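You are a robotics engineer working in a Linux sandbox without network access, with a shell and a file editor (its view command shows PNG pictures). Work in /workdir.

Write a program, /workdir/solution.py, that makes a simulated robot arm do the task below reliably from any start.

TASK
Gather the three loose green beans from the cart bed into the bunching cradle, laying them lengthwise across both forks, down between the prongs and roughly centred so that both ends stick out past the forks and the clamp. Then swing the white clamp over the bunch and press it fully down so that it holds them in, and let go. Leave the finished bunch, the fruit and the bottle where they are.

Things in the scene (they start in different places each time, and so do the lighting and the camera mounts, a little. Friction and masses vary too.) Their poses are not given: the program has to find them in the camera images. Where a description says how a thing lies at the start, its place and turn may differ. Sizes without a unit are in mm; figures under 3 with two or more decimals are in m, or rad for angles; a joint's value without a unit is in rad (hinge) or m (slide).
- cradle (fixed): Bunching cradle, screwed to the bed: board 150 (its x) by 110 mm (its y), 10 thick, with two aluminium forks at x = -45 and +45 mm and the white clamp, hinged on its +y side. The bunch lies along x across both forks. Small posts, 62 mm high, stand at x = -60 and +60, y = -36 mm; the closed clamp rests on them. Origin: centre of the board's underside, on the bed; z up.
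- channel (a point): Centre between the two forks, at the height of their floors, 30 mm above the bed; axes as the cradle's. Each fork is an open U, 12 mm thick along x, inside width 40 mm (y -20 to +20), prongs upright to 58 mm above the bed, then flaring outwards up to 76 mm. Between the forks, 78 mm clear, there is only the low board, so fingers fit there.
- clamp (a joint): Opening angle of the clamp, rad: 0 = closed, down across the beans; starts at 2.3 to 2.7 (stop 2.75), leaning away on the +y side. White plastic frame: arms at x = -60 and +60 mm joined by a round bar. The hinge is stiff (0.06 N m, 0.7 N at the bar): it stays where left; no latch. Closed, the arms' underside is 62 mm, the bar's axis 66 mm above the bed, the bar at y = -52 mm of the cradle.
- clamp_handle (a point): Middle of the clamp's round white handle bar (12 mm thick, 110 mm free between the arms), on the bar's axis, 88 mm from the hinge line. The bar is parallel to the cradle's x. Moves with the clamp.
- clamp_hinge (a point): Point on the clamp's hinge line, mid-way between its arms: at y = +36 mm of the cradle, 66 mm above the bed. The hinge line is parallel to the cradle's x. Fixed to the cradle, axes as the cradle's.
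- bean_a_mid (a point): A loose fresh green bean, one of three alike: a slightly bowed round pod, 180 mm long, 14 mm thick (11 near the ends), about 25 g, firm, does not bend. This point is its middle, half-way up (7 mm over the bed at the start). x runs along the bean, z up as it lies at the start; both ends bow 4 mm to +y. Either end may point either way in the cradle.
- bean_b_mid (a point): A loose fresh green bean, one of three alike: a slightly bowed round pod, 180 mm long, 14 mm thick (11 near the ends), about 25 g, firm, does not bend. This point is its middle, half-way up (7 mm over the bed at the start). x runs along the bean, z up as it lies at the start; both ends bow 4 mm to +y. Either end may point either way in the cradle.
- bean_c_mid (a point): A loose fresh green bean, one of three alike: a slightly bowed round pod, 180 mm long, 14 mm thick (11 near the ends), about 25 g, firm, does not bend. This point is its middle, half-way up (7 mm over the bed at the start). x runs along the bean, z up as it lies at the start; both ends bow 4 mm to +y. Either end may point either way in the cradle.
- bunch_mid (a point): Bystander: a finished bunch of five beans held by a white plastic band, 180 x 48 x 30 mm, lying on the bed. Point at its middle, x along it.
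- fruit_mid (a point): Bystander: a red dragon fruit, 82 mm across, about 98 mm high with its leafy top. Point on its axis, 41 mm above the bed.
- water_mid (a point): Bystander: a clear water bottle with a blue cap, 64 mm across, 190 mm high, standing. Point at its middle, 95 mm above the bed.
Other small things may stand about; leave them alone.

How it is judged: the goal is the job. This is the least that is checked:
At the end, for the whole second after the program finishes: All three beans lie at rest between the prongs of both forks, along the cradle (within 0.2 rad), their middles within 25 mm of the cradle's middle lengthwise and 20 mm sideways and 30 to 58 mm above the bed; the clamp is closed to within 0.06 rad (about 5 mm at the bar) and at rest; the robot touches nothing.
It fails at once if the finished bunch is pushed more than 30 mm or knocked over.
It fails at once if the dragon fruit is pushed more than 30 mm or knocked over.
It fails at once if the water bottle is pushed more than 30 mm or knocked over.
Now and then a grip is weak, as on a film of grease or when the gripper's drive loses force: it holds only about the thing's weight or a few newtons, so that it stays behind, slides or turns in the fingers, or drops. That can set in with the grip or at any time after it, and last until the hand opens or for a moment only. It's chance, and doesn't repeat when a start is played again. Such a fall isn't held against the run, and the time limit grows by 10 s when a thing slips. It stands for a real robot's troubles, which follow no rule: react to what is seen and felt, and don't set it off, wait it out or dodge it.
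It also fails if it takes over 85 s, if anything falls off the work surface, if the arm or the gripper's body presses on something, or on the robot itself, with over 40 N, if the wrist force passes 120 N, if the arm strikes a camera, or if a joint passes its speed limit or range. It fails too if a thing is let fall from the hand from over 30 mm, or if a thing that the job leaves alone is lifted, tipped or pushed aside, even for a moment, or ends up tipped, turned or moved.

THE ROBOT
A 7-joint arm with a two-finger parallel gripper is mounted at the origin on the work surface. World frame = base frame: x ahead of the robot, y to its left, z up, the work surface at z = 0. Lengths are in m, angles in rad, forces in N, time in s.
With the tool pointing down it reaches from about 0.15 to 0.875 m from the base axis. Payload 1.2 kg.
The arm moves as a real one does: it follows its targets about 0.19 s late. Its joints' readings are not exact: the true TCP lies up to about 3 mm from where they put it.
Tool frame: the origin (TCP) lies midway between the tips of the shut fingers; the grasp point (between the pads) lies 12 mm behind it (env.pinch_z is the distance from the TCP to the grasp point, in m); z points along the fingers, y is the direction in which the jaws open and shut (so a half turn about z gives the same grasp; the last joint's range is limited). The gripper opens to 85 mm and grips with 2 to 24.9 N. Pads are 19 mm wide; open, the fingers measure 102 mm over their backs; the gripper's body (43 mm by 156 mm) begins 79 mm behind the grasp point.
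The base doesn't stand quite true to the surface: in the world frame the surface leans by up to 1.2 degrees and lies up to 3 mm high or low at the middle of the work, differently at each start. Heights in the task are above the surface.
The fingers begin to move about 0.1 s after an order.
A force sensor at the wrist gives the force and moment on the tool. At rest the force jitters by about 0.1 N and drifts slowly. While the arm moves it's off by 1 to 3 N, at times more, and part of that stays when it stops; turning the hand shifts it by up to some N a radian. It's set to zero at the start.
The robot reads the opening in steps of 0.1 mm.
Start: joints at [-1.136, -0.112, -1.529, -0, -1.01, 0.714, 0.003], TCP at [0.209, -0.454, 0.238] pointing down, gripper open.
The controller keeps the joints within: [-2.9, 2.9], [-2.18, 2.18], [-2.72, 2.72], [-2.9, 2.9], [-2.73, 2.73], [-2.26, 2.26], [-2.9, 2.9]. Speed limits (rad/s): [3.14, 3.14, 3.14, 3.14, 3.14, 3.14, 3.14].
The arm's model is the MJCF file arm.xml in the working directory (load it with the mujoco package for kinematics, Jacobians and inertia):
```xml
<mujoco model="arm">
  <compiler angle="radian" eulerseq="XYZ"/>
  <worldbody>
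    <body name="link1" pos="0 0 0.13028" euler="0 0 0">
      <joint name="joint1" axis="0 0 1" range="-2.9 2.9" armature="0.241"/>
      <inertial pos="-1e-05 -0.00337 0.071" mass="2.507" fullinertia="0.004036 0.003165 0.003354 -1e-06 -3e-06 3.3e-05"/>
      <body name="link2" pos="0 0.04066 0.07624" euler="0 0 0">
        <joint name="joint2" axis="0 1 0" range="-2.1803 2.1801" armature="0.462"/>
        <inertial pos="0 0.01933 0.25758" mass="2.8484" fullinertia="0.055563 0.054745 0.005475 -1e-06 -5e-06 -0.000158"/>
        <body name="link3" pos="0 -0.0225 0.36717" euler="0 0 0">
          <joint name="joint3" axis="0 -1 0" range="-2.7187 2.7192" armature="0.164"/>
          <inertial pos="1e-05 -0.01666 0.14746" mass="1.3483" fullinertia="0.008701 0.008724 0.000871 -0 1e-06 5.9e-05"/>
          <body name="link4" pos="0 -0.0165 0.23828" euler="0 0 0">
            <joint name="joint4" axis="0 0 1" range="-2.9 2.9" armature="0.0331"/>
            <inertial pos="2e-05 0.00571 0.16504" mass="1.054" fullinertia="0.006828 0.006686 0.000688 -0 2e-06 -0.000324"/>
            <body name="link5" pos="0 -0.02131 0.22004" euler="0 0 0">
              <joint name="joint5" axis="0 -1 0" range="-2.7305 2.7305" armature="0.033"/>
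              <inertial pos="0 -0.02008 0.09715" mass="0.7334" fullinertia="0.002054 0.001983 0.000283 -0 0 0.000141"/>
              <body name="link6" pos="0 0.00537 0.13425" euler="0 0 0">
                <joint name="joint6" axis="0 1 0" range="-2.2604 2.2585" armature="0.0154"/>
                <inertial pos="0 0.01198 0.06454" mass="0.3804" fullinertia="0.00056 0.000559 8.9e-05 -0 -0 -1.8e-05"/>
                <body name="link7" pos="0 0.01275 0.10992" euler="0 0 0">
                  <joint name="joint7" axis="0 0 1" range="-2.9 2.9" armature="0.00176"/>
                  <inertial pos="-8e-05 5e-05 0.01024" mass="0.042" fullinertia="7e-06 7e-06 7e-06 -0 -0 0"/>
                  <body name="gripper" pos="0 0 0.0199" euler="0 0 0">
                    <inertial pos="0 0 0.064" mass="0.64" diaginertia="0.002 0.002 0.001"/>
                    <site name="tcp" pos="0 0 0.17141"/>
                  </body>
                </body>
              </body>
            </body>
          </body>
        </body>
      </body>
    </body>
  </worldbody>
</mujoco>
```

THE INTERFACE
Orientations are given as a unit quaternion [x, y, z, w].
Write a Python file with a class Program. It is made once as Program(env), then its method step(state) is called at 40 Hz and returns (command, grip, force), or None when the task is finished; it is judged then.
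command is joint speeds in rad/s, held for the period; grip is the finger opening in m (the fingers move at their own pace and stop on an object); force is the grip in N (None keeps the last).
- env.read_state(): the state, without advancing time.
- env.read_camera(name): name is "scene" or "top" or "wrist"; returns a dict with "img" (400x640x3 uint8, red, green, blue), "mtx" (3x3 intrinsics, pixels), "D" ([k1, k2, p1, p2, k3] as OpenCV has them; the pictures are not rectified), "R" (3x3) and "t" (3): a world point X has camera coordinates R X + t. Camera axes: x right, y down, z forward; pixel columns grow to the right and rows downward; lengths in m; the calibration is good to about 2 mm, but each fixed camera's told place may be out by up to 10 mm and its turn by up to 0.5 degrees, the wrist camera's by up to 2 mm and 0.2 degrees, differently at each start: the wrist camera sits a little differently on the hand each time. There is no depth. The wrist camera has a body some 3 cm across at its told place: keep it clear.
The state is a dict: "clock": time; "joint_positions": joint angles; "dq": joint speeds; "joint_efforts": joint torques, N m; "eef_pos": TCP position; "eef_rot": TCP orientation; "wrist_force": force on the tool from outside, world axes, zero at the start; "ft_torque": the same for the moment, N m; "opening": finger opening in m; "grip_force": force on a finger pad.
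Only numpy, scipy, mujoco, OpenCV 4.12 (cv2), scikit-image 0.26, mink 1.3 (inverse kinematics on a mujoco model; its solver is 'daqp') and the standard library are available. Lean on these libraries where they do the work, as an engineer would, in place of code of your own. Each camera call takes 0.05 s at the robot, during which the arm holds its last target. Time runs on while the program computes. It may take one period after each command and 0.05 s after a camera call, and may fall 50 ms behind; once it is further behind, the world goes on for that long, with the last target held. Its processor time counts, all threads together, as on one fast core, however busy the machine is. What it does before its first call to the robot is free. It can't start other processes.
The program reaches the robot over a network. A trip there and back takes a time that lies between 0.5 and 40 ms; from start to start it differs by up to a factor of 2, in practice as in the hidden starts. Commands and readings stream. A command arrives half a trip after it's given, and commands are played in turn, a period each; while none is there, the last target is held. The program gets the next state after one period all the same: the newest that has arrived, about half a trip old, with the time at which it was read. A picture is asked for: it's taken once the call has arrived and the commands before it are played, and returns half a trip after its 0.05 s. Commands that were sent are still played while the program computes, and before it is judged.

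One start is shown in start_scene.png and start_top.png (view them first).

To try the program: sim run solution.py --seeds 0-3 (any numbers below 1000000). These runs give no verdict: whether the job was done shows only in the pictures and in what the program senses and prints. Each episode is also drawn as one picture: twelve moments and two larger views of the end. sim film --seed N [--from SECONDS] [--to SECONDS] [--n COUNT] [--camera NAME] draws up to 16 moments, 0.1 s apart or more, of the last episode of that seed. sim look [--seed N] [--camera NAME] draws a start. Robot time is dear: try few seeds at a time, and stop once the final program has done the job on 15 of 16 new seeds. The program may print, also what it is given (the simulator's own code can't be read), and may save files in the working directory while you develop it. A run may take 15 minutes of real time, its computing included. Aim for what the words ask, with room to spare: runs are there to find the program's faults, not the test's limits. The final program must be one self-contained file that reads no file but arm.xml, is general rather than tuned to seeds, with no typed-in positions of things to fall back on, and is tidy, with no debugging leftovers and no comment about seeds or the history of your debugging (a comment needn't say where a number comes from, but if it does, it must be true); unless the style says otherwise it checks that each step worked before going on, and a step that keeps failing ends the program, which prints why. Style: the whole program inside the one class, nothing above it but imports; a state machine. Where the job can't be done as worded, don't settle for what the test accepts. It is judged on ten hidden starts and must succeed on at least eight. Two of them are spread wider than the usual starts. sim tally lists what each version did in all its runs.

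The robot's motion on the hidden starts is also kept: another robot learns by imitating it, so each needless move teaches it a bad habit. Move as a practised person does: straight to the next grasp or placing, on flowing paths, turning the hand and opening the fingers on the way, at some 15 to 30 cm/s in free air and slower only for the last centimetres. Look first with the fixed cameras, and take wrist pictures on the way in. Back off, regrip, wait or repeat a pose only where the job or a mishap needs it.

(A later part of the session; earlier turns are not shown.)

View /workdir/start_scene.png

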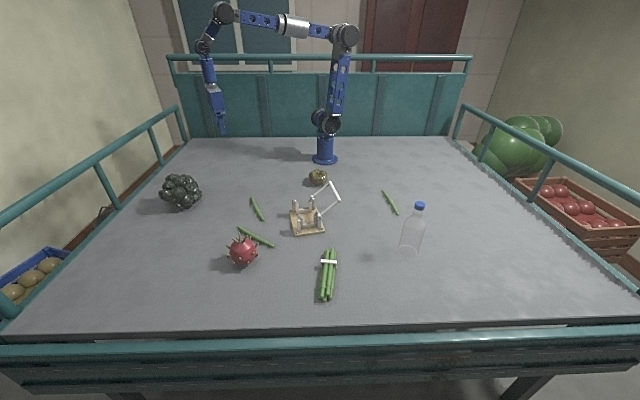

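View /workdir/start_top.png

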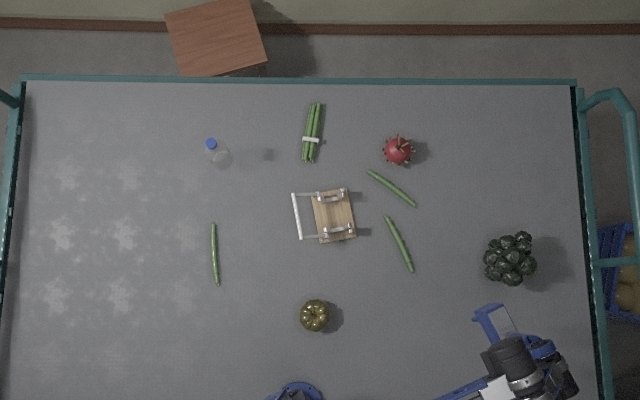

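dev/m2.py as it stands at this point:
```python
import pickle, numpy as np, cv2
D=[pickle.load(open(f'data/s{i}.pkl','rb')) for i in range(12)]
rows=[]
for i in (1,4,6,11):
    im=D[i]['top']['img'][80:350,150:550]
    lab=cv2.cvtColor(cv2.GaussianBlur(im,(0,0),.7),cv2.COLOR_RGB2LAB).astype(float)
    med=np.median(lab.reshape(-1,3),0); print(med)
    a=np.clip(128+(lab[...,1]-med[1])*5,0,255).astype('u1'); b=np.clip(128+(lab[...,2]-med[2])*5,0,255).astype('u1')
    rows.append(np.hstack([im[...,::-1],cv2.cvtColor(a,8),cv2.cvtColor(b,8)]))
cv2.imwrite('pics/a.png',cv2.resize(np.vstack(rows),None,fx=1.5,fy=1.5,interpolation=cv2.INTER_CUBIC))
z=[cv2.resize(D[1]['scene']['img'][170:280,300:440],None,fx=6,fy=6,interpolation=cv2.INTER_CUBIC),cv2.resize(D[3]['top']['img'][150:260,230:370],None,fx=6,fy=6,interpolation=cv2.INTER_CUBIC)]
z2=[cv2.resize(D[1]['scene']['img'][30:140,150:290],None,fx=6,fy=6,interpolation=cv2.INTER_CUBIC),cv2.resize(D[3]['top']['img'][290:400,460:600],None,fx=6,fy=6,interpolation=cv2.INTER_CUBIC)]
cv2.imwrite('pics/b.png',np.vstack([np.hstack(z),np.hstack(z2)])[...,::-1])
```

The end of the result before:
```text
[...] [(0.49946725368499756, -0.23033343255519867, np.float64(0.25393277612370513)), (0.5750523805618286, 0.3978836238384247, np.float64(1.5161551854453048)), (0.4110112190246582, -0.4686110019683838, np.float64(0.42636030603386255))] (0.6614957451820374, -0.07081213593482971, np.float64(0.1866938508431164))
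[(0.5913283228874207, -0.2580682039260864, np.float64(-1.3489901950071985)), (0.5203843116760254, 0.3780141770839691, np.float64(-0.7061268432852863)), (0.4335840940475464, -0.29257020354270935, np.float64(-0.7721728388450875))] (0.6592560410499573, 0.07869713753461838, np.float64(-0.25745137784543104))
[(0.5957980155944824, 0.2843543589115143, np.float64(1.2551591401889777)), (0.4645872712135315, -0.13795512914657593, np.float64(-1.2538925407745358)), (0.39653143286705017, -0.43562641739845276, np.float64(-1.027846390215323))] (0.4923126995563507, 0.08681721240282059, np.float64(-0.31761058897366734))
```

```bash
cd /workdir; sim run dev/probe.py --seeds 3; ls data pics; cat > dev/pv.py <<'E'
import pickle,sys,glob,numpy as np,cv2
np.set_printoptions(precision=4,suppress=True,linewidth=200)
log,pics=pickle.load(open(sorted(glob.glob('data/probe_*'))[-1],'rb'))
ims=[]
for c in pics[2:]:
    im=c['img'].copy(); cv2.putText(im,c['tag'],(5,20),0,.6,(255,255,0)); ims.append(im)
while len(ims)%3: ims.append(0*im)
M=np.vstack([np.hstack(ims[i:i+3]) for i in range(0,len(ims),3)])[...,::-1]
cv2.imwrite('pics/a.png',M[:1600]); cv2.imwrite('pics/b.png',M[1600:])
for l in log[::3]: print('%.3f'%l['clock'],l['pc'],(l['eef_pos']-l['pc'])*1000,l['wrist_force'].round(1),l['opening'],round(l['grip_force'],1))
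E
python dev/pv.py
```

View /workdir/pics/a.png

View /workdir/pics/b.png

```text
seed 3: ran (18.37 s, 0.16 s of it while the program computed)
  peaks (forces smoothed over 0.04 s; joint_speed as a share of its limit): {'wrist_N': 9.4, 'joint_speed': 0.28}
  printed:
    [(0.5270980596542358, -0.43234553933143616, np.float64(-0.8868958930722757)), (0.48900142312049866, -0.15842905640602112, np.float64(-0.8556900366831632)), (0.4238852262496948, 0.42220214009284973, np.float64(-0.5125605055121385))] (0.5485066175460815, -0.0007962174713611603, np.float64(0.03396133138107116))
    touch [ 0.52951305 -0.43713882 -0.00388258] [ 0.52709806 -0.43234554 -0.0134    ] [-2.54876214  0.99768524  8.56912593]
    0.013632000000000002 9.982552109111822
    2613
seed 3 drawn, picture: /workdir/pics/film_14_3.png
1 run
data:
probe_2613.pkl
s0.pkl
s1.pkl
s10.pkl
s11.pkl
s2.pkl
s3.pkl
s4.pkl
s5.pkl
s6.pkl
s7.pkl
s8.pkl
s9.pkl

pics:
a.png
b.png
film_14_3.png
look_1.png
look_2.png
m_scene.png
m_top.png
0.000 [ 0.2095 -0.4508  0.2338] [-0.0143 -0.0008  0.0038] [0. 0. 0.] 0.084632 0.0
0.317 [ 0.2104 -0.4507  0.2336] [-0.9011 -0.1483  0.2468] [-0.6  0.1 -0.4] 0.084632 0.0
0.392 [ 0.2137 -0.4505  0.2327] [-4.2003 -0.3446  1.1334] [-0.  -0.2 -0.3] 0.083638 0.0
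0.467 [ 0.2208 -0.4501  0.2308] [-11.3046  -0.6177   2.9481] [-0.5 -0.5 -0.3] 0.07653800000000001 0.0
0.542 [ 0.2322 -0.4494  0.2278] [-21.254   -1.8291   6.1979] [-0.6 -0.   0.4] 0.06745000000000001 0.0
0.617 [ 0.2482 -0.4485  0.2236] [-34.2509  -3.2315  10.1255] [-0.9 -0.2  0.6] 0.057794000000000005 0.0
0.692 [ 0.2685 -0.4473  0.2182] [-50.0702  -5.5365  14.4802] [-0.8 -0.2  0.1] 0.047996000000000004 0.0
0.767 [ 0.2926 -0.4459  0.2119] [-62.4262  -6.668   18.6325] [-2.1 -0.4 -1.4] 0.041748 0.0
0.842 [ 0.3196 -0.4444  0.2048] [-70.7029  -7.2205  22.0351] [-1.1  2.7 -2. ] 0.040328 0.0
0.917 [ 0.3485 -0.4427  0.1971] [-80.1138  -7.8435  24.6425] [-1.   1.7 -0.9] 0.040044 0.0
0.992 [ 0.3782 -0.441   0.1893] [-86.428   -8.5851  26.4448] [-0.3  0.9 -0.5] 0.040044 0.0
1.142 [ 0.4075 -0.4393  0.1815] [-62.2266  -7.7414  20.7701] [ 0.5 -1.6 -2.4] 0.040044 0.0
1.217 [ 0.4353 -0.4377  0.1742] [-73.4112  -5.0335  23.3277] [-2.1  0.5 -1. ] 0.040044 0.0
1.292 [ 0.4604 -0.4362  0.1676] [-78.8647  -8.995   24.7297] [-0.8 -0.5 -0.1] 0.040044 0.0
1.450 [ 0.4821 -0.435   0.1619] [-45.6759  -6.4295  16.8644] [ 3.3 -2.   0.1] 0.040044 0.0
1.525 [ 0.4996 -0.4339  0.1573] [-48.1847  -3.3813  16.8435] [-1.4 -1.7 -0.7] 0.040044 0.0
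1.600 [ 0.5125 -0.4332  0.1538] [-47.3779  -4.7169  16.5284] [-1.5 -1.3  2.4] 0.040044 0.0
1.750 [ 0.521  -0.4327  0.1516] [-23.7662  -5.2511  10.4987] [ 0.7 -1.6  0.9] 0.040044 0.0
1.825 [ 0.5255 -0.4324  0.1504] [-15.5618  -1.1025   8.6164] [1.6 1.1 0.1] 0.040044 0.0
1.900 [ 0.527  -0.4324  0.15  ] [-10.978   -2.0465   7.6333] [-0.6 -1.2 -1.7] 0.040044 0.0
1.975 [ 0.5271 -0.4323  0.15  ] [-5.2463 -2.5515  6.8158] [ 0.4 -0.7  0.1] 0.040044 0.0
2.050 [ 0.5271 -0.4323  0.15  ] [-1.8707 -2.8483  6.1049] [-1.  -0.  -0.4] 0.040044 0.0
2.125 [ 0.5271 -0.4323  0.15  ] [-0.2432 -3.273   5.783 ] [-0.5 -0.3 -0.1] 0.040044 0.0
2.200 [ 0.5271 -0.4323  0.15  ] [ 0.4434 -3.7128  5.7327] [-0.5 -0.  -0.5] 0.040044 0.0
2.275 [ 0.5271 -0.4323  0.15  ] [ 0.713  -4.0157  5.7523] [-0.3  0.1 -0.4] 0.040044 0.0
2.350 [ 0.5271 -0.4323  0.15  ] [ 0.8645 -4.1282  5.7443] [-0.5  0.  -0.3] 0.040044 0.0
2.425 [ 0.5271 -0.4323  0.15  ] [ 0.9274 -4.187   5.7103] [-0.5 -0.2 -0.2] 0.040044 0.0
2.575 [ 0.5271 -0.4323  0.1497] [ 0.9761 -4.2176  5.8695] [-0.6 -0.2 -0.4] 0.040044 0.0
2.650 [ 0.5271 -0.4323  0.1466] [ 1.0294 -4.1686  8.9865] [-0.4  0.  -0.6] 0.040044 0.0
2.725 [ 0.5271 -0.4323  0.1384] [ 1.1359 -4.122  17.0716] [-0.5 -0.  -0.4] 0.040044 0.0
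2.800 [ 0.5271 -0.4323  0.1256] [ 1.5688 -4.3596 29.5722] [-0.5 -0.5 -0.4] 0.040044 0.0
2.958 [ 0.5271 -0.4323  0.11  ] [ 2.9532 -5.3769 35.2287] [ 0.1 -0.6 -1.1] 0.040044 0.0
3.033 [ 0.5271 -0.4323  0.0944] [ 1.4245 -4.1132 44.0315] [-1.2 -0.5 -0.3] 0.040044 0.0
3.108 [ 0.5271 -0.4323  0.0816] [ 2.6717 -5.0979 46.8061] [-2.8  1.  -0.4] 0.040044 0.0
3.258 [ 0.5271 -0.4323  0.0734] [ 1.676 -4.248 27.718] [ 0.6 -0.1 -0.9] 0.040044 0.0
3.333 [ 0.5271 -0.4323  0.0703] [ 1.0177 -3.7199 21.8332] [ 0.2 -1.4 -0.6] 0.040044 0.0
3.408 [ 0.5271 -0.4323  0.07  ] [ 1.4815 -4.099  15.6907] [-0.6 -0.1 -0.3] 0.040044 0.0
3.483 [ 0.5271 -0.4323  0.07  ] [ 1.9692 -4.4996 10.6344] [-0.3  0.2  0.1] 0.040044 0.0
3.558 [ 0.5271 -0.4323  0.07  ] [ 1.6965 -4.2775  7.7482] [-0.9  0.2 -0.1] 0.040044 0.0
3.633 [ 0.5271 -0.4323  0.07  ] [ 1.9752 -4.5066  6.6216] [-0.2 -0.3 -0.5] 0.040044 0.0
3.708 [ 0.5271 -0.4323  0.07  ] [ 2.0552 -4.5733  6.2346] [-0.5 -0.1 -0.3] 0.040044 0.0
3.783 [ 0.5271 -0.4323  0.07  ] [ 2.0733 -4.586   6.0441] [-0.5 -0.2 -0.2] 0.040044 0.0
3.858 [ 0.5271 -0.4323  0.07  ] [ 2.032  -4.5524  5.8978] [-0.7  0.1 -0.4] 0.040044 0.0
4.017 [ 0.5271 -0.4323  0.0698] [ 1.9254 -4.4681  5.8688] [-0.3 -0.1 -0.3] 0.040044 0.0
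4.092 [ 0.5271 -0.4323  0.0671] [ 1.8909 -4.4388  8.4506] [-0.5  0.1 -0.1] 0.040044 0.0
4.167 [ 0.5271 -0.4323  0.0606] [ 1.8809 -4.4311 14.7942] [-0.4  0.1 -0.2] 0.042884000000000005 0.0
4.242 [ 0.5271 -0.4323  0.051 ] [ 2.123  -4.6329 23.189 ] [ 0.1 -0.1 -0.1] 0.050978 0.0
4.317 [ 0.5271 -0.4323  0.0406] [ 2.301  -4.7844 30.0376] [ 0.2 -0.3  0.2] 0.057936 0.0
4.392 [ 0.5271 -0.4323  0.0319] [ 2.2889 -4.7715 32.2069] [-0.6 -0.4  0.2] 0.059640000000000006 0.0
4.467 [ 0.5271 -0.4323  0.0266] [ 2.0655 -4.5826 28.6472] [0.2 0.2 0.9] 0.059924000000000005 0.0
4.542 [ 0.5271 -0.4323  0.025 ] [ 1.7289 -4.301  20.9827] [-0.9  0.9 -0.5] 0.059924000000000005 0.0
4.617 [ 0.5271 -0.4323  0.025 ] [ 1.4403 -4.064  13.3988] [-0.4  0.  -0.9] 0.060066 0.0
4.692 [ 0.5271 -0.4323  0.025 ] [ 1.4035 -4.0329  8.6949] [-0.1 -0.1 -0.1] 0.060066 0.0
4.767 [ 0.5271 -0.4323  0.025 ] [ 1.6966 -4.2752  6.6643] [-0.9 -0.  -0.7] 0.060066 0.0
4.842 [ 0.5271 -0.4323  0.025 ] [ 2.0188 -4.5428  6.0408] [-0.5  0.3 -0.6] 0.060066 0.0
4.917 [ 0.5271 -0.4323  0.025 ] [ 2.1912 -4.6852  5.8707] [-0.5  0.1 -0.3] 0.060066 0.0
4.992 [ 0.5271 -0.4323  0.025 ] [ 2.2464 -4.7304  5.79  ] [-0.7 -0.  -0.2] 0.060066 0.0
5.067 [ 0.5271 -0.4323  0.025 ] [ 2.237  -4.7207  5.7031] [-0.2 -0.2 -0.1] 0.060066 0.0
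5.217 [ 0.5271 -0.4323  0.0241] [ 2.1634 -4.6637  6.417 ] [-0.5 -0.1 -0.3] 0.060066 0.0
5.292 [ 0.5271 -0.4323  0.0232] [ 2.1469 -4.6492  7.2026] [-0.3  0.  -0.4] 0.060066 0.0
5.367 [ 0.5271 -0.4323  0.0223] [ 2.1817 -4.6761  7.7141] [-0. -0. -0.] 0.060066 0.0
5.442 [ 0.5271 -0.4323  0.0214] [ 2.13   -4.6328  7.9082] [-0.2 -0.2  0.1] 0.060066 0.0
5.517 [ 0.5271 -0.4323  0.0205] [ 2.0907 -4.5997  7.9491] [-0.4 -0.1 -0.4] 0.060066 0.0
5.592 [ 0.5271 -0.4323  0.0196] [ 2.0718 -4.586   7.9538] [-0.1 -0.1 -0.3] 0.060066 0.0
5.667 [ 0.5271 -0.4323  0.0187] [ 2.0674 -4.5845  7.9555] [-0.3 -0.1  0. ] 0.060066 0.0
5.742 [ 0.5271 -0.4323  0.0178] [ 2.0722 -4.5882  7.9603] [-0.3  0.2  0.2] 0.060066 0.0
5.817 [ 0.5271 -0.4323  0.0169] [ 2.0845 -4.5946  7.9693] [ 0.1 -0.3 -0.2] 0.060066 0.0
5.892 [ 0.5271 -0.4323  0.016 ] [ 2.0915 -4.6016  7.9749] [-0.6  0.3 -0.2] 0.060066 0.0
5.967 [ 0.5271 -0.4323  0.0151] [ 2.1004 -4.6112  7.9837] [-0.2  0.2 -0.2] 0.060066 0.0
6.042 [ 0.5271 -0.4323  0.0142] [ 2.107  -4.6174  7.9874] [-0.6 -0.3  0.1] 0.060066 0.0
6.117 [ 0.5271 -0.4323  0.0133] [ 2.1138 -4.6217  7.9901] [-0.1 -0.3 -0.1] 0.060066 0.0
6.192 [ 0.5271 -0.4323  0.0124] [ 2.1205 -4.6271  7.989 ] [-0.2 -0.2  0.1] 0.060066 0.0
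6.267 [ 0.5271 -0.4323  0.0115] [ 2.1345 -4.6255  7.991 ] [-0.5  0.3 -0.1] 0.060066 0.0
6.342 [ 0.5271 -0.4323  0.0106] [ 2.1692 -4.5952  7.9903] [-0.4 -0.  -0.3] 0.060066 0.0
6.417 [ 0.5271 -0.4323  0.0097] [ 2.1687 -4.6059  7.9893] [-0.1  0.1 -0.4] 0.060066 0.0
6.492 [ 0.5271 -0.4323  0.0088] [ 2.1767 -4.6125  7.9892] [-0.4 -0.2 -0.1] 0.060066 0.0
6.567 [ 0.5271 -0.4323  0.0079] [ 2.1828 -4.6101  7.9846] [-0.4  0.2  0.1] 0.060066 0.0
6.642 [ 0.5271 -0.4323  0.007 ] [ 2.1856 -4.6208  7.985 ] [-0.2  0.4  0.2] 0.060066 0.0
6.717 [ 0.5271 -0.4323  0.0061] [ 2.1924 -4.6222  7.9832] [-0.4  0.1 -0.1] 0.060066 0.0
6.792 [ 0.5271 -0.4323  0.0052] [ 2.198  -4.6261  7.9819] [-0.1 -0.  -0.5] 0.060066 0.0
6.867 [ 0.5271 -0.4323  0.0043] [ 2.2007 -4.6348  7.9784] [-0.4 -0.2 -0.5] 0.060066 0.0
6.942 [ 0.5271 -0.4323  0.0034] [ 2.2118 -4.6351  7.9771] [-0.5  0.  -0.3] 0.060066 0.0
7.017 [ 0.5271 -0.4323  0.0025] [ 2.2136 -4.6409  7.974 ] [-0.1 -0.5  0.1] 0.060066 0.0
7.092 [ 0.5271 -0.4323  0.0016] [ 2.2179 -4.6467  7.974 ] [ 0.1 -0.3  0. ] 0.060066 0.0
7.167 [ 0.5271 -0.4323  0.0007] [ 2.227  -4.6489  7.9727] [-0.5 -0.4 -0.5] 0.060066 0.0
7.242 [ 0.5271 -0.4323 -0.0002] [ 2.229  -4.6558  7.9686] [ 0.2 -0.2 -0.5] 0.060066 0.0
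7.317 [ 0.5271 -0.4323 -0.0011] [ 2.2362 -4.6594  7.9672] [-0.6 -0.3 -0.3] 0.060066 0.0
7.392 [ 0.5271 -0.4323 -0.002 ] [ 2.2437 -4.6617  7.9661] [-0.6 -0.3 -0.5] 0.060066 0.0
7.467 [ 0.5271 -0.4323 -0.0029] [ 2.2443 -4.6696  7.9647] [-0.3  0.  -0.1] 0.060066 0.0
7.542 [ 0.5271 -0.4323 -0.0038] [ 2.2524 -4.6704  7.963 ] [ 0.  -0.3 -0.3] 0.060066 0.0
7.617 [ 0.5271 -0.4323 -0.0047] [ 2.2565 -4.6787  7.9617] [-0.3 -0.3 -0.3] 0.060066 0.0
7.692 [ 0.5271 -0.4323 -0.0056] [ 2.2615 -4.6833  7.9588] [-0.4 -0.3 -0.3] 0.060066 0.0
7.767 [ 0.5271 -0.4323 -0.0065] [ 2.2706 -4.6847  7.9576] [-0.4 -0.4 -0.1] 0.060066 0.0
7.842 [ 0.5271 -0.4323 -0.0074] [ 2.2764 -4.6918  7.9576] [-0.6 -0.7 -0.1] 0.060066 0.0
7.917 [ 0.5271 -0.4323 -0.0083] [ 2.2776 -4.6961  7.9528] [-0.5 -0.2  0.1] 0.060066 0.0
7.992 [ 0.5271 -0.4323 -0.0092] [ 2.2861 -4.6981  7.9517] [-0.7 -0.2 -0.1] 0.060066 0.0
8.067 [ 0.5271 -0.4323 -0.0101] [ 2.2882 -4.704   7.9508] [-0.1 -0.2 -0. ] 0.060066 0.0
8.142 [ 0.5271 -0.4323 -0.011 ] [ 2.2951 -4.707   7.9466] [-0.6 -0.4 -0.1] 0.060066 0.0
8.217 [ 0.5271 -0.4323 -0.0119] [ 2.2974 -4.7144  8.3505] [-0.6 -0.3  1. ] 0.060066 0.6
8.292 [ 0.5271 -0.4323 -0.0128] [ 2.2977 -4.7079  9.1702] [-0.6 -0.2  3.1] 0.060066 1.6
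8.367 [ 0.5271 -0.4323 -0.0134] [ 2.3372 -4.7344  9.6746] [-1.3  0.   5.5] 0.060066 2.9
8.442 [ 0.5271 -0.4323 -0.0134] [ 2.3728 -4.7609  9.59  ] [-1.8  0.6  7.4] 0.059924000000000005 3.8
8.517 [ 0.5271 -0.4323 -0.0134] [ 2.3923 -4.7766  9.5399] [-2.1  0.8  8.3] 0.059924000000000005 4.3
8.592 [ 0.5271 -0.4323 -0.0134] [ 2.4054 -4.7839  9.5236] [-2.4  0.9  8.5] 0.059924000000000005 4.5
8.667 [ 0.5271 -0.4323 -0.0134] [ 2.4096 -4.7902  9.5184] [-2.5  0.9  8.7] 0.059924000000000005 4.5
8.742 [ 0.5271 -0.4323 -0.0134] [ 2.4123 -4.7918  9.5166] [-2.5  1.1  8.6] 0.059924000000000005 4.6
8.817 [ 0.5271 -0.4323 -0.0134] [ 2.4144 -4.793   9.5171] [-2.5  1.   8.6] 0.059924000000000005 4.6
8.967 [ 0.5271 -0.4323 -0.0133] [ 2.4141 -4.7933  9.4358] [-2.5  1.   8.6] 0.059924000000000005 4.6
9.042 [ 0.5271 -0.4323 -0.0125] [ 2.4148 -4.7911  8.6158] [-2.6  1.1  8.7] 0.059924000000000005 4.6
9.117 [ 0.5271 -0.4323 -0.0109] [ 2.4141 -4.793   7.0153] [-2.5  1.   8.6] 0.059924000000000005 4.6
9.192 [ 0.5271 -0.4323 -0.0093] [ 2.4151 -4.7927  5.4158] [-2.5  1.   8.7] 0.059924000000000005 4.6
9.267 [ 0.5271 -0.4323 -0.0085] [ 2.4156 -4.7934  4.5964] [-2.6  1.1  8.7] 0.059924000000000005 4.6
9.342 [ 0.5271 -0.4323 -0.0084] [ 2.3978 -4.7804  4.5278] [-2.3  0.8  8.3] 0.059924000000000005 4.4
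9.417 [ 0.5271 -0.4323 -0.0084] [ 2.3787 -4.7629  4.5391] [-2.   0.5  8. ] 0.059924000000000005 4.2
9.492 [ 0.5271 -0.4323 -0.0084] [ 2.3653 -4.7502  4.5455] [-1.6  0.3  7.9] 0.059924000000000005 4.2
9.567 [ 0.5271 -0.4323 -0.0084] [ 2.3573 -4.7463  4.5508] [-1.5  0.2  7.9] 0.059924000000000005 4.1
9.642 [ 0.5271 -0.4323 -0.0084] [ 2.3541 -4.7453  4.5519] [-1.5  0.3  7.8] 0.059924000000000005 4.1
9.717 [ 0.5271 -0.4323 -0.0084] [ 2.3532 -4.7425  4.5539] [-1.4  0.2  7.8] 0.059924000000000005 4.1
9.792 [ 0.5271 -0.4323 -0.0084] [ 2.6685 -4.4807  4.5306] [-0.7  1.6  7.4] 0.059072000000000006 3.9
9.867 [ 0.5271 -0.4323 -0.0084] [ 5.0848 -2.6165  4.4413] [2.5 3.8 6.1] 0.051972000000000004 3.1
9.942 [ 0.5271 -0.4323 -0.0084] [ 6.9511 -1.7181  4.3949] [3.3 4.2 5.8] 0.042884000000000005 2.7
10.017 [ 0.5271 -0.4323 -0.0084] [ 7.2561 -2.0995  4.4034] [2.7 2.8 3.8] 0.033228 2.1
10.092 [ 0.5271 -0.4323 -0.0084] [ 6.8568 -2.487   4.3705] [3.  2.7 3.5] 0.023430000000000003 1.9
10.167 [ 0.5271 -0.4323 -0.0084] [ 5.9764 -2.8798  4.3086] [2.7 2.3 3.4] 0.013774000000000002 6.1
10.242 [ 0.5271 -0.4323 -0.0084] [ 5.4036 -3.2109  4.3024] [3.3 1.7 3.3] 0.013632000000000002 9.8
10.317 [ 0.5271 -0.4323 -0.0084] [ 5.0038 -3.4223  4.2977] [3.  1.2 3.4] 0.013632000000000002 9.8
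10.392 [ 0.5271 -0.4323 -0.0084] [ 4.4489 -3.7302  4.2832] [3.5 2.4 3.2] 0.013632000000000002 9.8
10.467 [ 0.5271 -0.4323 -0.0084] [ 3.5945 -4.1551  4.2879] [2.6 1.5 2.8] 0.013632000000000002 9.9
10.542 [ 0.5271 -0.4323 -0.0084] [ 2.3523 -4.7276  4.2932] [2.7 1.5 3.1] 0.013632000000000002 9.9
10.617 [ 0.5271 -0.4323 -0.0084] [ 1.4537 -5.1426  4.3017] [2.2 0.6 1.8] 0.013632000000000002 10.0
10.692 [ 0.5271 -0.4323 -0.0084] [ 0.7124 -5.4884  4.3114] [1.9 0.9 1.7] 0.013632000000000002 10.0
10.767 [ 0.5271 -0.4323 -0.0084] [ 0.0969 -5.7759  4.3197] [1.5 0.7 1.1] 0.013632000000000002 10.0
10.842 [ 0.5271 -0.4323 -0.0084] [-0.4392 -6.0309  4.3055] [1.2 0.8 0.8] 0.013632000000000002 10.0
11.000 [ 0.5271 -0.4323 -0.0069] [-1.3921 -6.4711  2.8179] [1.1 0.3 0.5] 0.013632000000000002 10.0
11.075 [ 0.5271 -0.4323 -0.0011] [-1.8413 -6.6536 -2.9076] [ 0.4  0.4 -0.3] 0.013632000000000002 10.0
11.150 [ 0.5271 -0.4323  0.0102] [ -2.9485  -6.5037 -14.0071] [-0.2 -0.4 -1.1] 0.013632000000000002 10.0
11.225 [ 0.5271 -0.4323  0.0272] [ -3.3692  -5.9157 -29.0715] [-0.3  0.  -0.3] 0.013632000000000002 10.0
11.300 [ 0.5271 -0.4323  0.0487] [ -4.8234  -4.2153 -45.5573] [-0.9 -0.4 -2.8] 0.013632000000000002 10.0
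11.375 [ 0.5271 -0.4323  0.0732] [ -5.2507  -3.2039 -58.451 ] [ 0.4  1.2 -0.5] 0.013632000000000002 10.0
11.450 [ 0.5271 -0.4323  0.0984] [ -2.862   -4.2188 -65.8344] [-2.5 -0.4 -1. ] 0.013632000000000002 10.0
11.525 [ 0.5271 -0.4323  0.1221] [  0.1501  -5.7344 -67.3148] [-1.1  0.4 -0.4] 0.013632000000000002 10.0
11.600 [ 0.5271 -0.4323  0.1422] [  0.7553  -5.7119 -63.5391] [ 0.1 -0.  -1. ] 0.013632000000000002 10.0
11.675 [ 0.5271 -0.4323  0.1574] [  1.2076  -5.8464 -54.6612] [-0.2 -0.9  0. ] 0.013632000000000002 10.0
11.750 [ 0.5271 -0.4323  0.1668] [  1.4328  -5.8988 -41.4622] [ 0.9  0.2 -1.7] 0.013632000000000002 10.0
11.825 [ 0.5271 -0.4323  0.1709] [  1.4909  -5.8804 -26.1529] [-0.1  0.1 -1.8] 0.013632000000000002 10.0
11.900 [ 0.5271 -0.4323  0.1716] [  1.3961  -5.6671 -12.0848] [1.  0.1 1.1] 0.013632000000000002 10.0
11.975 [ 0.5271 -0.4318  0.1716] [ 1.2296 -5.6486 -2.8867] [-0.4  0.3 -1.1] 0.013632000000000002 10.0
12.050 [ 0.5273 -0.4287  0.1718] [ 0.7952 -8.244   1.4146] [-0.4 -0.5 -0.7] 0.013632000000000002 10.0
12.125 [ 0.5277 -0.4209  0.1721] [  0.1194 -15.2971   2.6274] [-0.1 -0.2 -0.3] 0.013632000000000002 10.0
12.200 [ 0.5283 -0.4074  0.1727] [ -0.6111 -27.1411   3.0746] [-0.8 -0.6 -0.8] 0.013632000000000002 10.0
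12.275 [ 0.5293 -0.3877  0.1735] [ -0.8262 -44.41     4.9696] [-0.5 -0.6  0.7] 0.013632000000000002 10.0
12.350 [ 0.5306 -0.362   0.1746] [ -3.9953 -64.2509   4.891 ] [-0.1 -0.6 -0.5] 0.013632000000000002 10.0
12.425 [ 0.5321 -0.3309  0.1759] [ -4.6306 -80.878    3.7574] [-0.  -0.6 -2. ] 0.013632000000000002 10.0
12.500 [ 0.5339 -0.2954  0.1774] [ -3.4537 -94.386    2.8636] [ 1.5 -1.7 -0.2] 0.013632000000000002 10.0
12.575 [ 0.5358 -0.2568  0.1791] [  -3.3151 -107.5389    2.4716] [-0.7 -1.  -1.8] 0.013632000000000002 10.0
12.650 [ 0.5378 -0.2166  0.1808] [  -2.7777 -117.0512    2.3207] [ 0.3 -1.9  0.9] 0.013632000000000002 10.0
12.800 [ 0.5398 -0.1764  0.1825] [  0.4697 -84.8732   4.2225] [-0.6 -1.6  0.1] 0.013632000000000002 10.0
12.875 [ 0.5417 -0.1378  0.1842] [  0.296  -95.7204   3.7085] [-0.8 -1.  -0.2] 0.013632000000000002 10.0
12.950 [ 0.5435 -0.1023  0.1857] [  -1.5169 -111.3412    3.0374] [ 0.1 -4.   0.2] 0.013632000000000002 10.0
13.100 [ 0.545  -0.0712  0.187 ] [  2.4604 -70.3022   4.4938] [-0.8 -0.2 -1. ] 0.013632000000000002 10.0
13.175 [ 0.5463 -0.0455  0.1881] [  2.3749 -67.3594   4.6433] [-0.2  0.5 -1.5] 0.013632000000000002 10.0
13.250 [ 0.5473 -0.0258  0.1889] [  1.2888 -69.3408   4.535 ] [-2.7 -1.3 -1.2] 0.013632000000000002 10.0
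13.325 [ 0.5479 -0.0123  0.1895] [  1.593  -63.0373   4.8236] [-1.6 -2.7  2. ] 0.013632000000000002 10.0
13.483 [ 0.5483 -0.0045  0.1898] [  3.6907 -24.5711   6.1729] [ 0.4  0.3 -0.7] 0.013632000000000002 10.0
13.558 [ 0.5485 -0.0013  0.19  ] [  3.6531 -19.1536   6.1995] [-1.8 -1.2 -2.9] 0.013632000000000002 10.0
13.633 [ 0.5485 -0.0008  0.19  ] [  3.6404 -11.863    6.0795] [-1.  -0.6 -1. ] 0.013632000000000002 10.0
13.708 [ 0.5485 -0.0008  0.19  ] [ 3.5878 -6.6601  6.0795] [-1.2 -0.  -0.8] 0.013632000000000002 10.0
13.783 [ 0.5485 -0.0008  0.19  ] [ 3.4882 -3.9805  6.0742] [-1.1 -0.7  0.5] 0.013632000000000002 10.0
13.858 [ 0.5485 -0.0008  0.19  ] [ 3.4508 -2.9216  6.0824] [-1.  -0.6 -0.6] 0.013632000000000002 10.0
13.933 [ 0.5485 -0.0008  0.19  ] [ 3.412  -2.5711  6.0825] [-1.  -0.2 -0.5] 0.013632000000000002 10.0
14.008 [ 0.5485 -0.0008  0.19  ] [ 3.3896 -2.4737  6.0776] [-0.9 -0.2 -0.5] 0.013632000000000002 10.0
14.083 [ 0.5485 -0.0008  0.19  ] [ 3.3907 -2.4275  6.0805] [-1.  -0.1 -0.5] 0.013632000000000002 10.0
14.158 [ 0.5485 -0.0008  0.19  ] [ 3.3291 -2.3656  6.0175] [-1.1 -0.  -0.4] 0.013632000000000002 10.0
14.308 [ 0.5485 -0.0008  0.1884] [ 3.2024 -2.1832  7.2193] [-0.6 -0.  -0.7] 0.013632000000000002 10.0
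14.383 [ 0.5485 -0.0008  0.1828] [ 3.2107 -2.0855 12.5494] [-0.7 -0.1 -0.3] 0.013632000000000002 10.0
14.458 [ 0.5485 -0.0008  0.1728] [ 2.8772 -2.0035 21.615 ] [-0.8  0.3 -0.1] 0.013632000000000002 10.0
14.533 [ 0.5485 -0.0008  0.1597] [ 3.0297 -1.9323 31.6488] [-1.   0.2  0.1] 0.013632000000000002 10.0
14.608 [ 0.5485 -0.0008  0.1458] [ 3.4805 -1.8752 39.3135] [-1.1 -1.3  0.1] 0.013632000000000002 10.0
14.758 [ 0.5485 -0.0008  0.1335] [ 2.6846 -1.8018 31.4424] [-1.   1.6 -0.5] 0.013632000000000002 10.0
14.833 [ 0.5485 -0.0008  0.1249] [ 2.7073 -1.8138 32.3816] [-1.9 -1.3  0.2] 0.013632000000000002 10.0
14.908 [ 0.5485 -0.0008  0.1207] [ 4.193  -1.8022 27.6757] [-1.  -1.  -0.7] 0.013632000000000002 10.0
14.983 [ 0.5485 -0.0008  0.12  ] [ 3.5349 -1.7957 19.1146] [-0.9  0.1 -0.8] 0.013632000000000002 10.0
15.058 [ 0.5485 -0.0008  0.12  ] [ 3.3606 -1.7951 11.9408] [-1.4 -1.2 -1.1] 0.013632000000000002 10.0
15.133 [ 0.5485 -0.0008  0.12  ] [ 3.4163 -1.7945  7.9447] [-0.8  0.4 -0.2] 0.013632000000000002 10.0
15.208 [ 0.5485 -0.0008  0.12  ] [ 3.7617 -1.7985  6.2676] [-1.3  0.  -0.3] 0.013632000000000002 10.0
15.283 [ 0.5485 -0.0008  0.12  ] [ 4.0072 -1.8012  5.6594] [-1.1 -0.2 -0.4] 0.013632000000000002 10.0
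15.358 [ 0.5485 -0.0008  0.12  ] [ 4.1137 -1.8008  5.419 ] [-0.8 -0.  -0.2] 0.013632000000000002 10.0
15.433 [ 0.5485 -0.0008  0.12  ] [ 4.1279 -1.8013  5.2804] [-0.8 -0.1 -0.3] 0.013632000000000002 10.0
15.508 [ 0.5485 -0.0008  0.12  ] [ 4.0962 -1.8006  5.1836] [-0.6 -0.2 -0.5] 0.013632000000000002 10.0
15.808 [ 0.5485 -0.0008  0.1192] [ 3.9538 -1.8007  5.696 ] [-0.6 -0.2 -0.4] 0.013632000000000002 10.0
15.883 [ 0.5485 -0.0008  0.1164] [ 3.9354 -1.8018  8.4535] [-0.6 -0.2 -0.4] 0.013632000000000002 10.0
15.958 [ 0.5485 -0.0008  0.1114] [ 4.034  -1.8035 13.0735] [-0.5 -0.4 -0.2] 0.013632000000000002 10.0
16.033 [ 0.5485 -0.0008  0.1048] [ 4.2    -1.8054 18.1899] [-1.3 -0.8 -0.9] 0.013632000000000002 10.0
16.108 [ 0.5485 -0.0008  0.0979] [ 4.2652 -1.8052 22.015 ] [-1.3  0.1 -1.6] 0.013632000000000002 10.0
16.183 [ 0.5485 -0.0008  0.0917] [ 4.229  -1.8046 23.2785] [-0.3 -1.1 -0.3] 0.013632000000000002 10.0
16.258 [ 0.5485 -0.0008  0.0874] [ 4.0993 -1.8013 21.5383] [-0.5  0.   0.7] 0.013632000000000002 10.0
16.333 [ 0.5485 -0.0008  0.0854] [ 3.9297 -1.7997 17.3407] [-0.3 -0.8 -0.6] 0.013632000000000002 10.0
16.408 [ 0.5485 -0.0008  0.085 ] [ 3.7871 -1.7979 12.265 ] [-2.3 -0.6 -0.6] 0.013632000000000002 10.0
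16.483 [ 0.5485 -0.0008  0.085 ] [ 3.7469 -1.7979  8.4273] [-0.9 -0.4 -1.2] 0.013632000000000002 10.0
16.558 [ 0.5485 -0.0008  0.085 ] [ 3.8732 -1.7983  6.3574] [-0.7 -0.3 -0.7] 0.013632000000000002 10.0
16.633 [ 0.5485 -0.0008  0.085 ] [ 4.1058 -1.8004  5.5098] [-1.2 -0.  -0.4] 0.013632000000000002 10.0
16.708 [ 0.5485 -0.0008  0.085 ] [ 4.2636 -1.8022  5.2068] [-1.  -0.4 -0.3] 0.013632000000000002 10.0
16.783 [ 0.5485 -0.0008  0.085 ] [ 4.3288 -1.8019  5.0836] [-0.9 -0.1 -0.6] 0.013632000000000002 10.0
16.858 [ 0.5485 -0.0008  0.085 ] [ 4.336  -1.8027  5.0114] [-1.1 -0.1 -0.6] 0.013632000000000002 10.0
```

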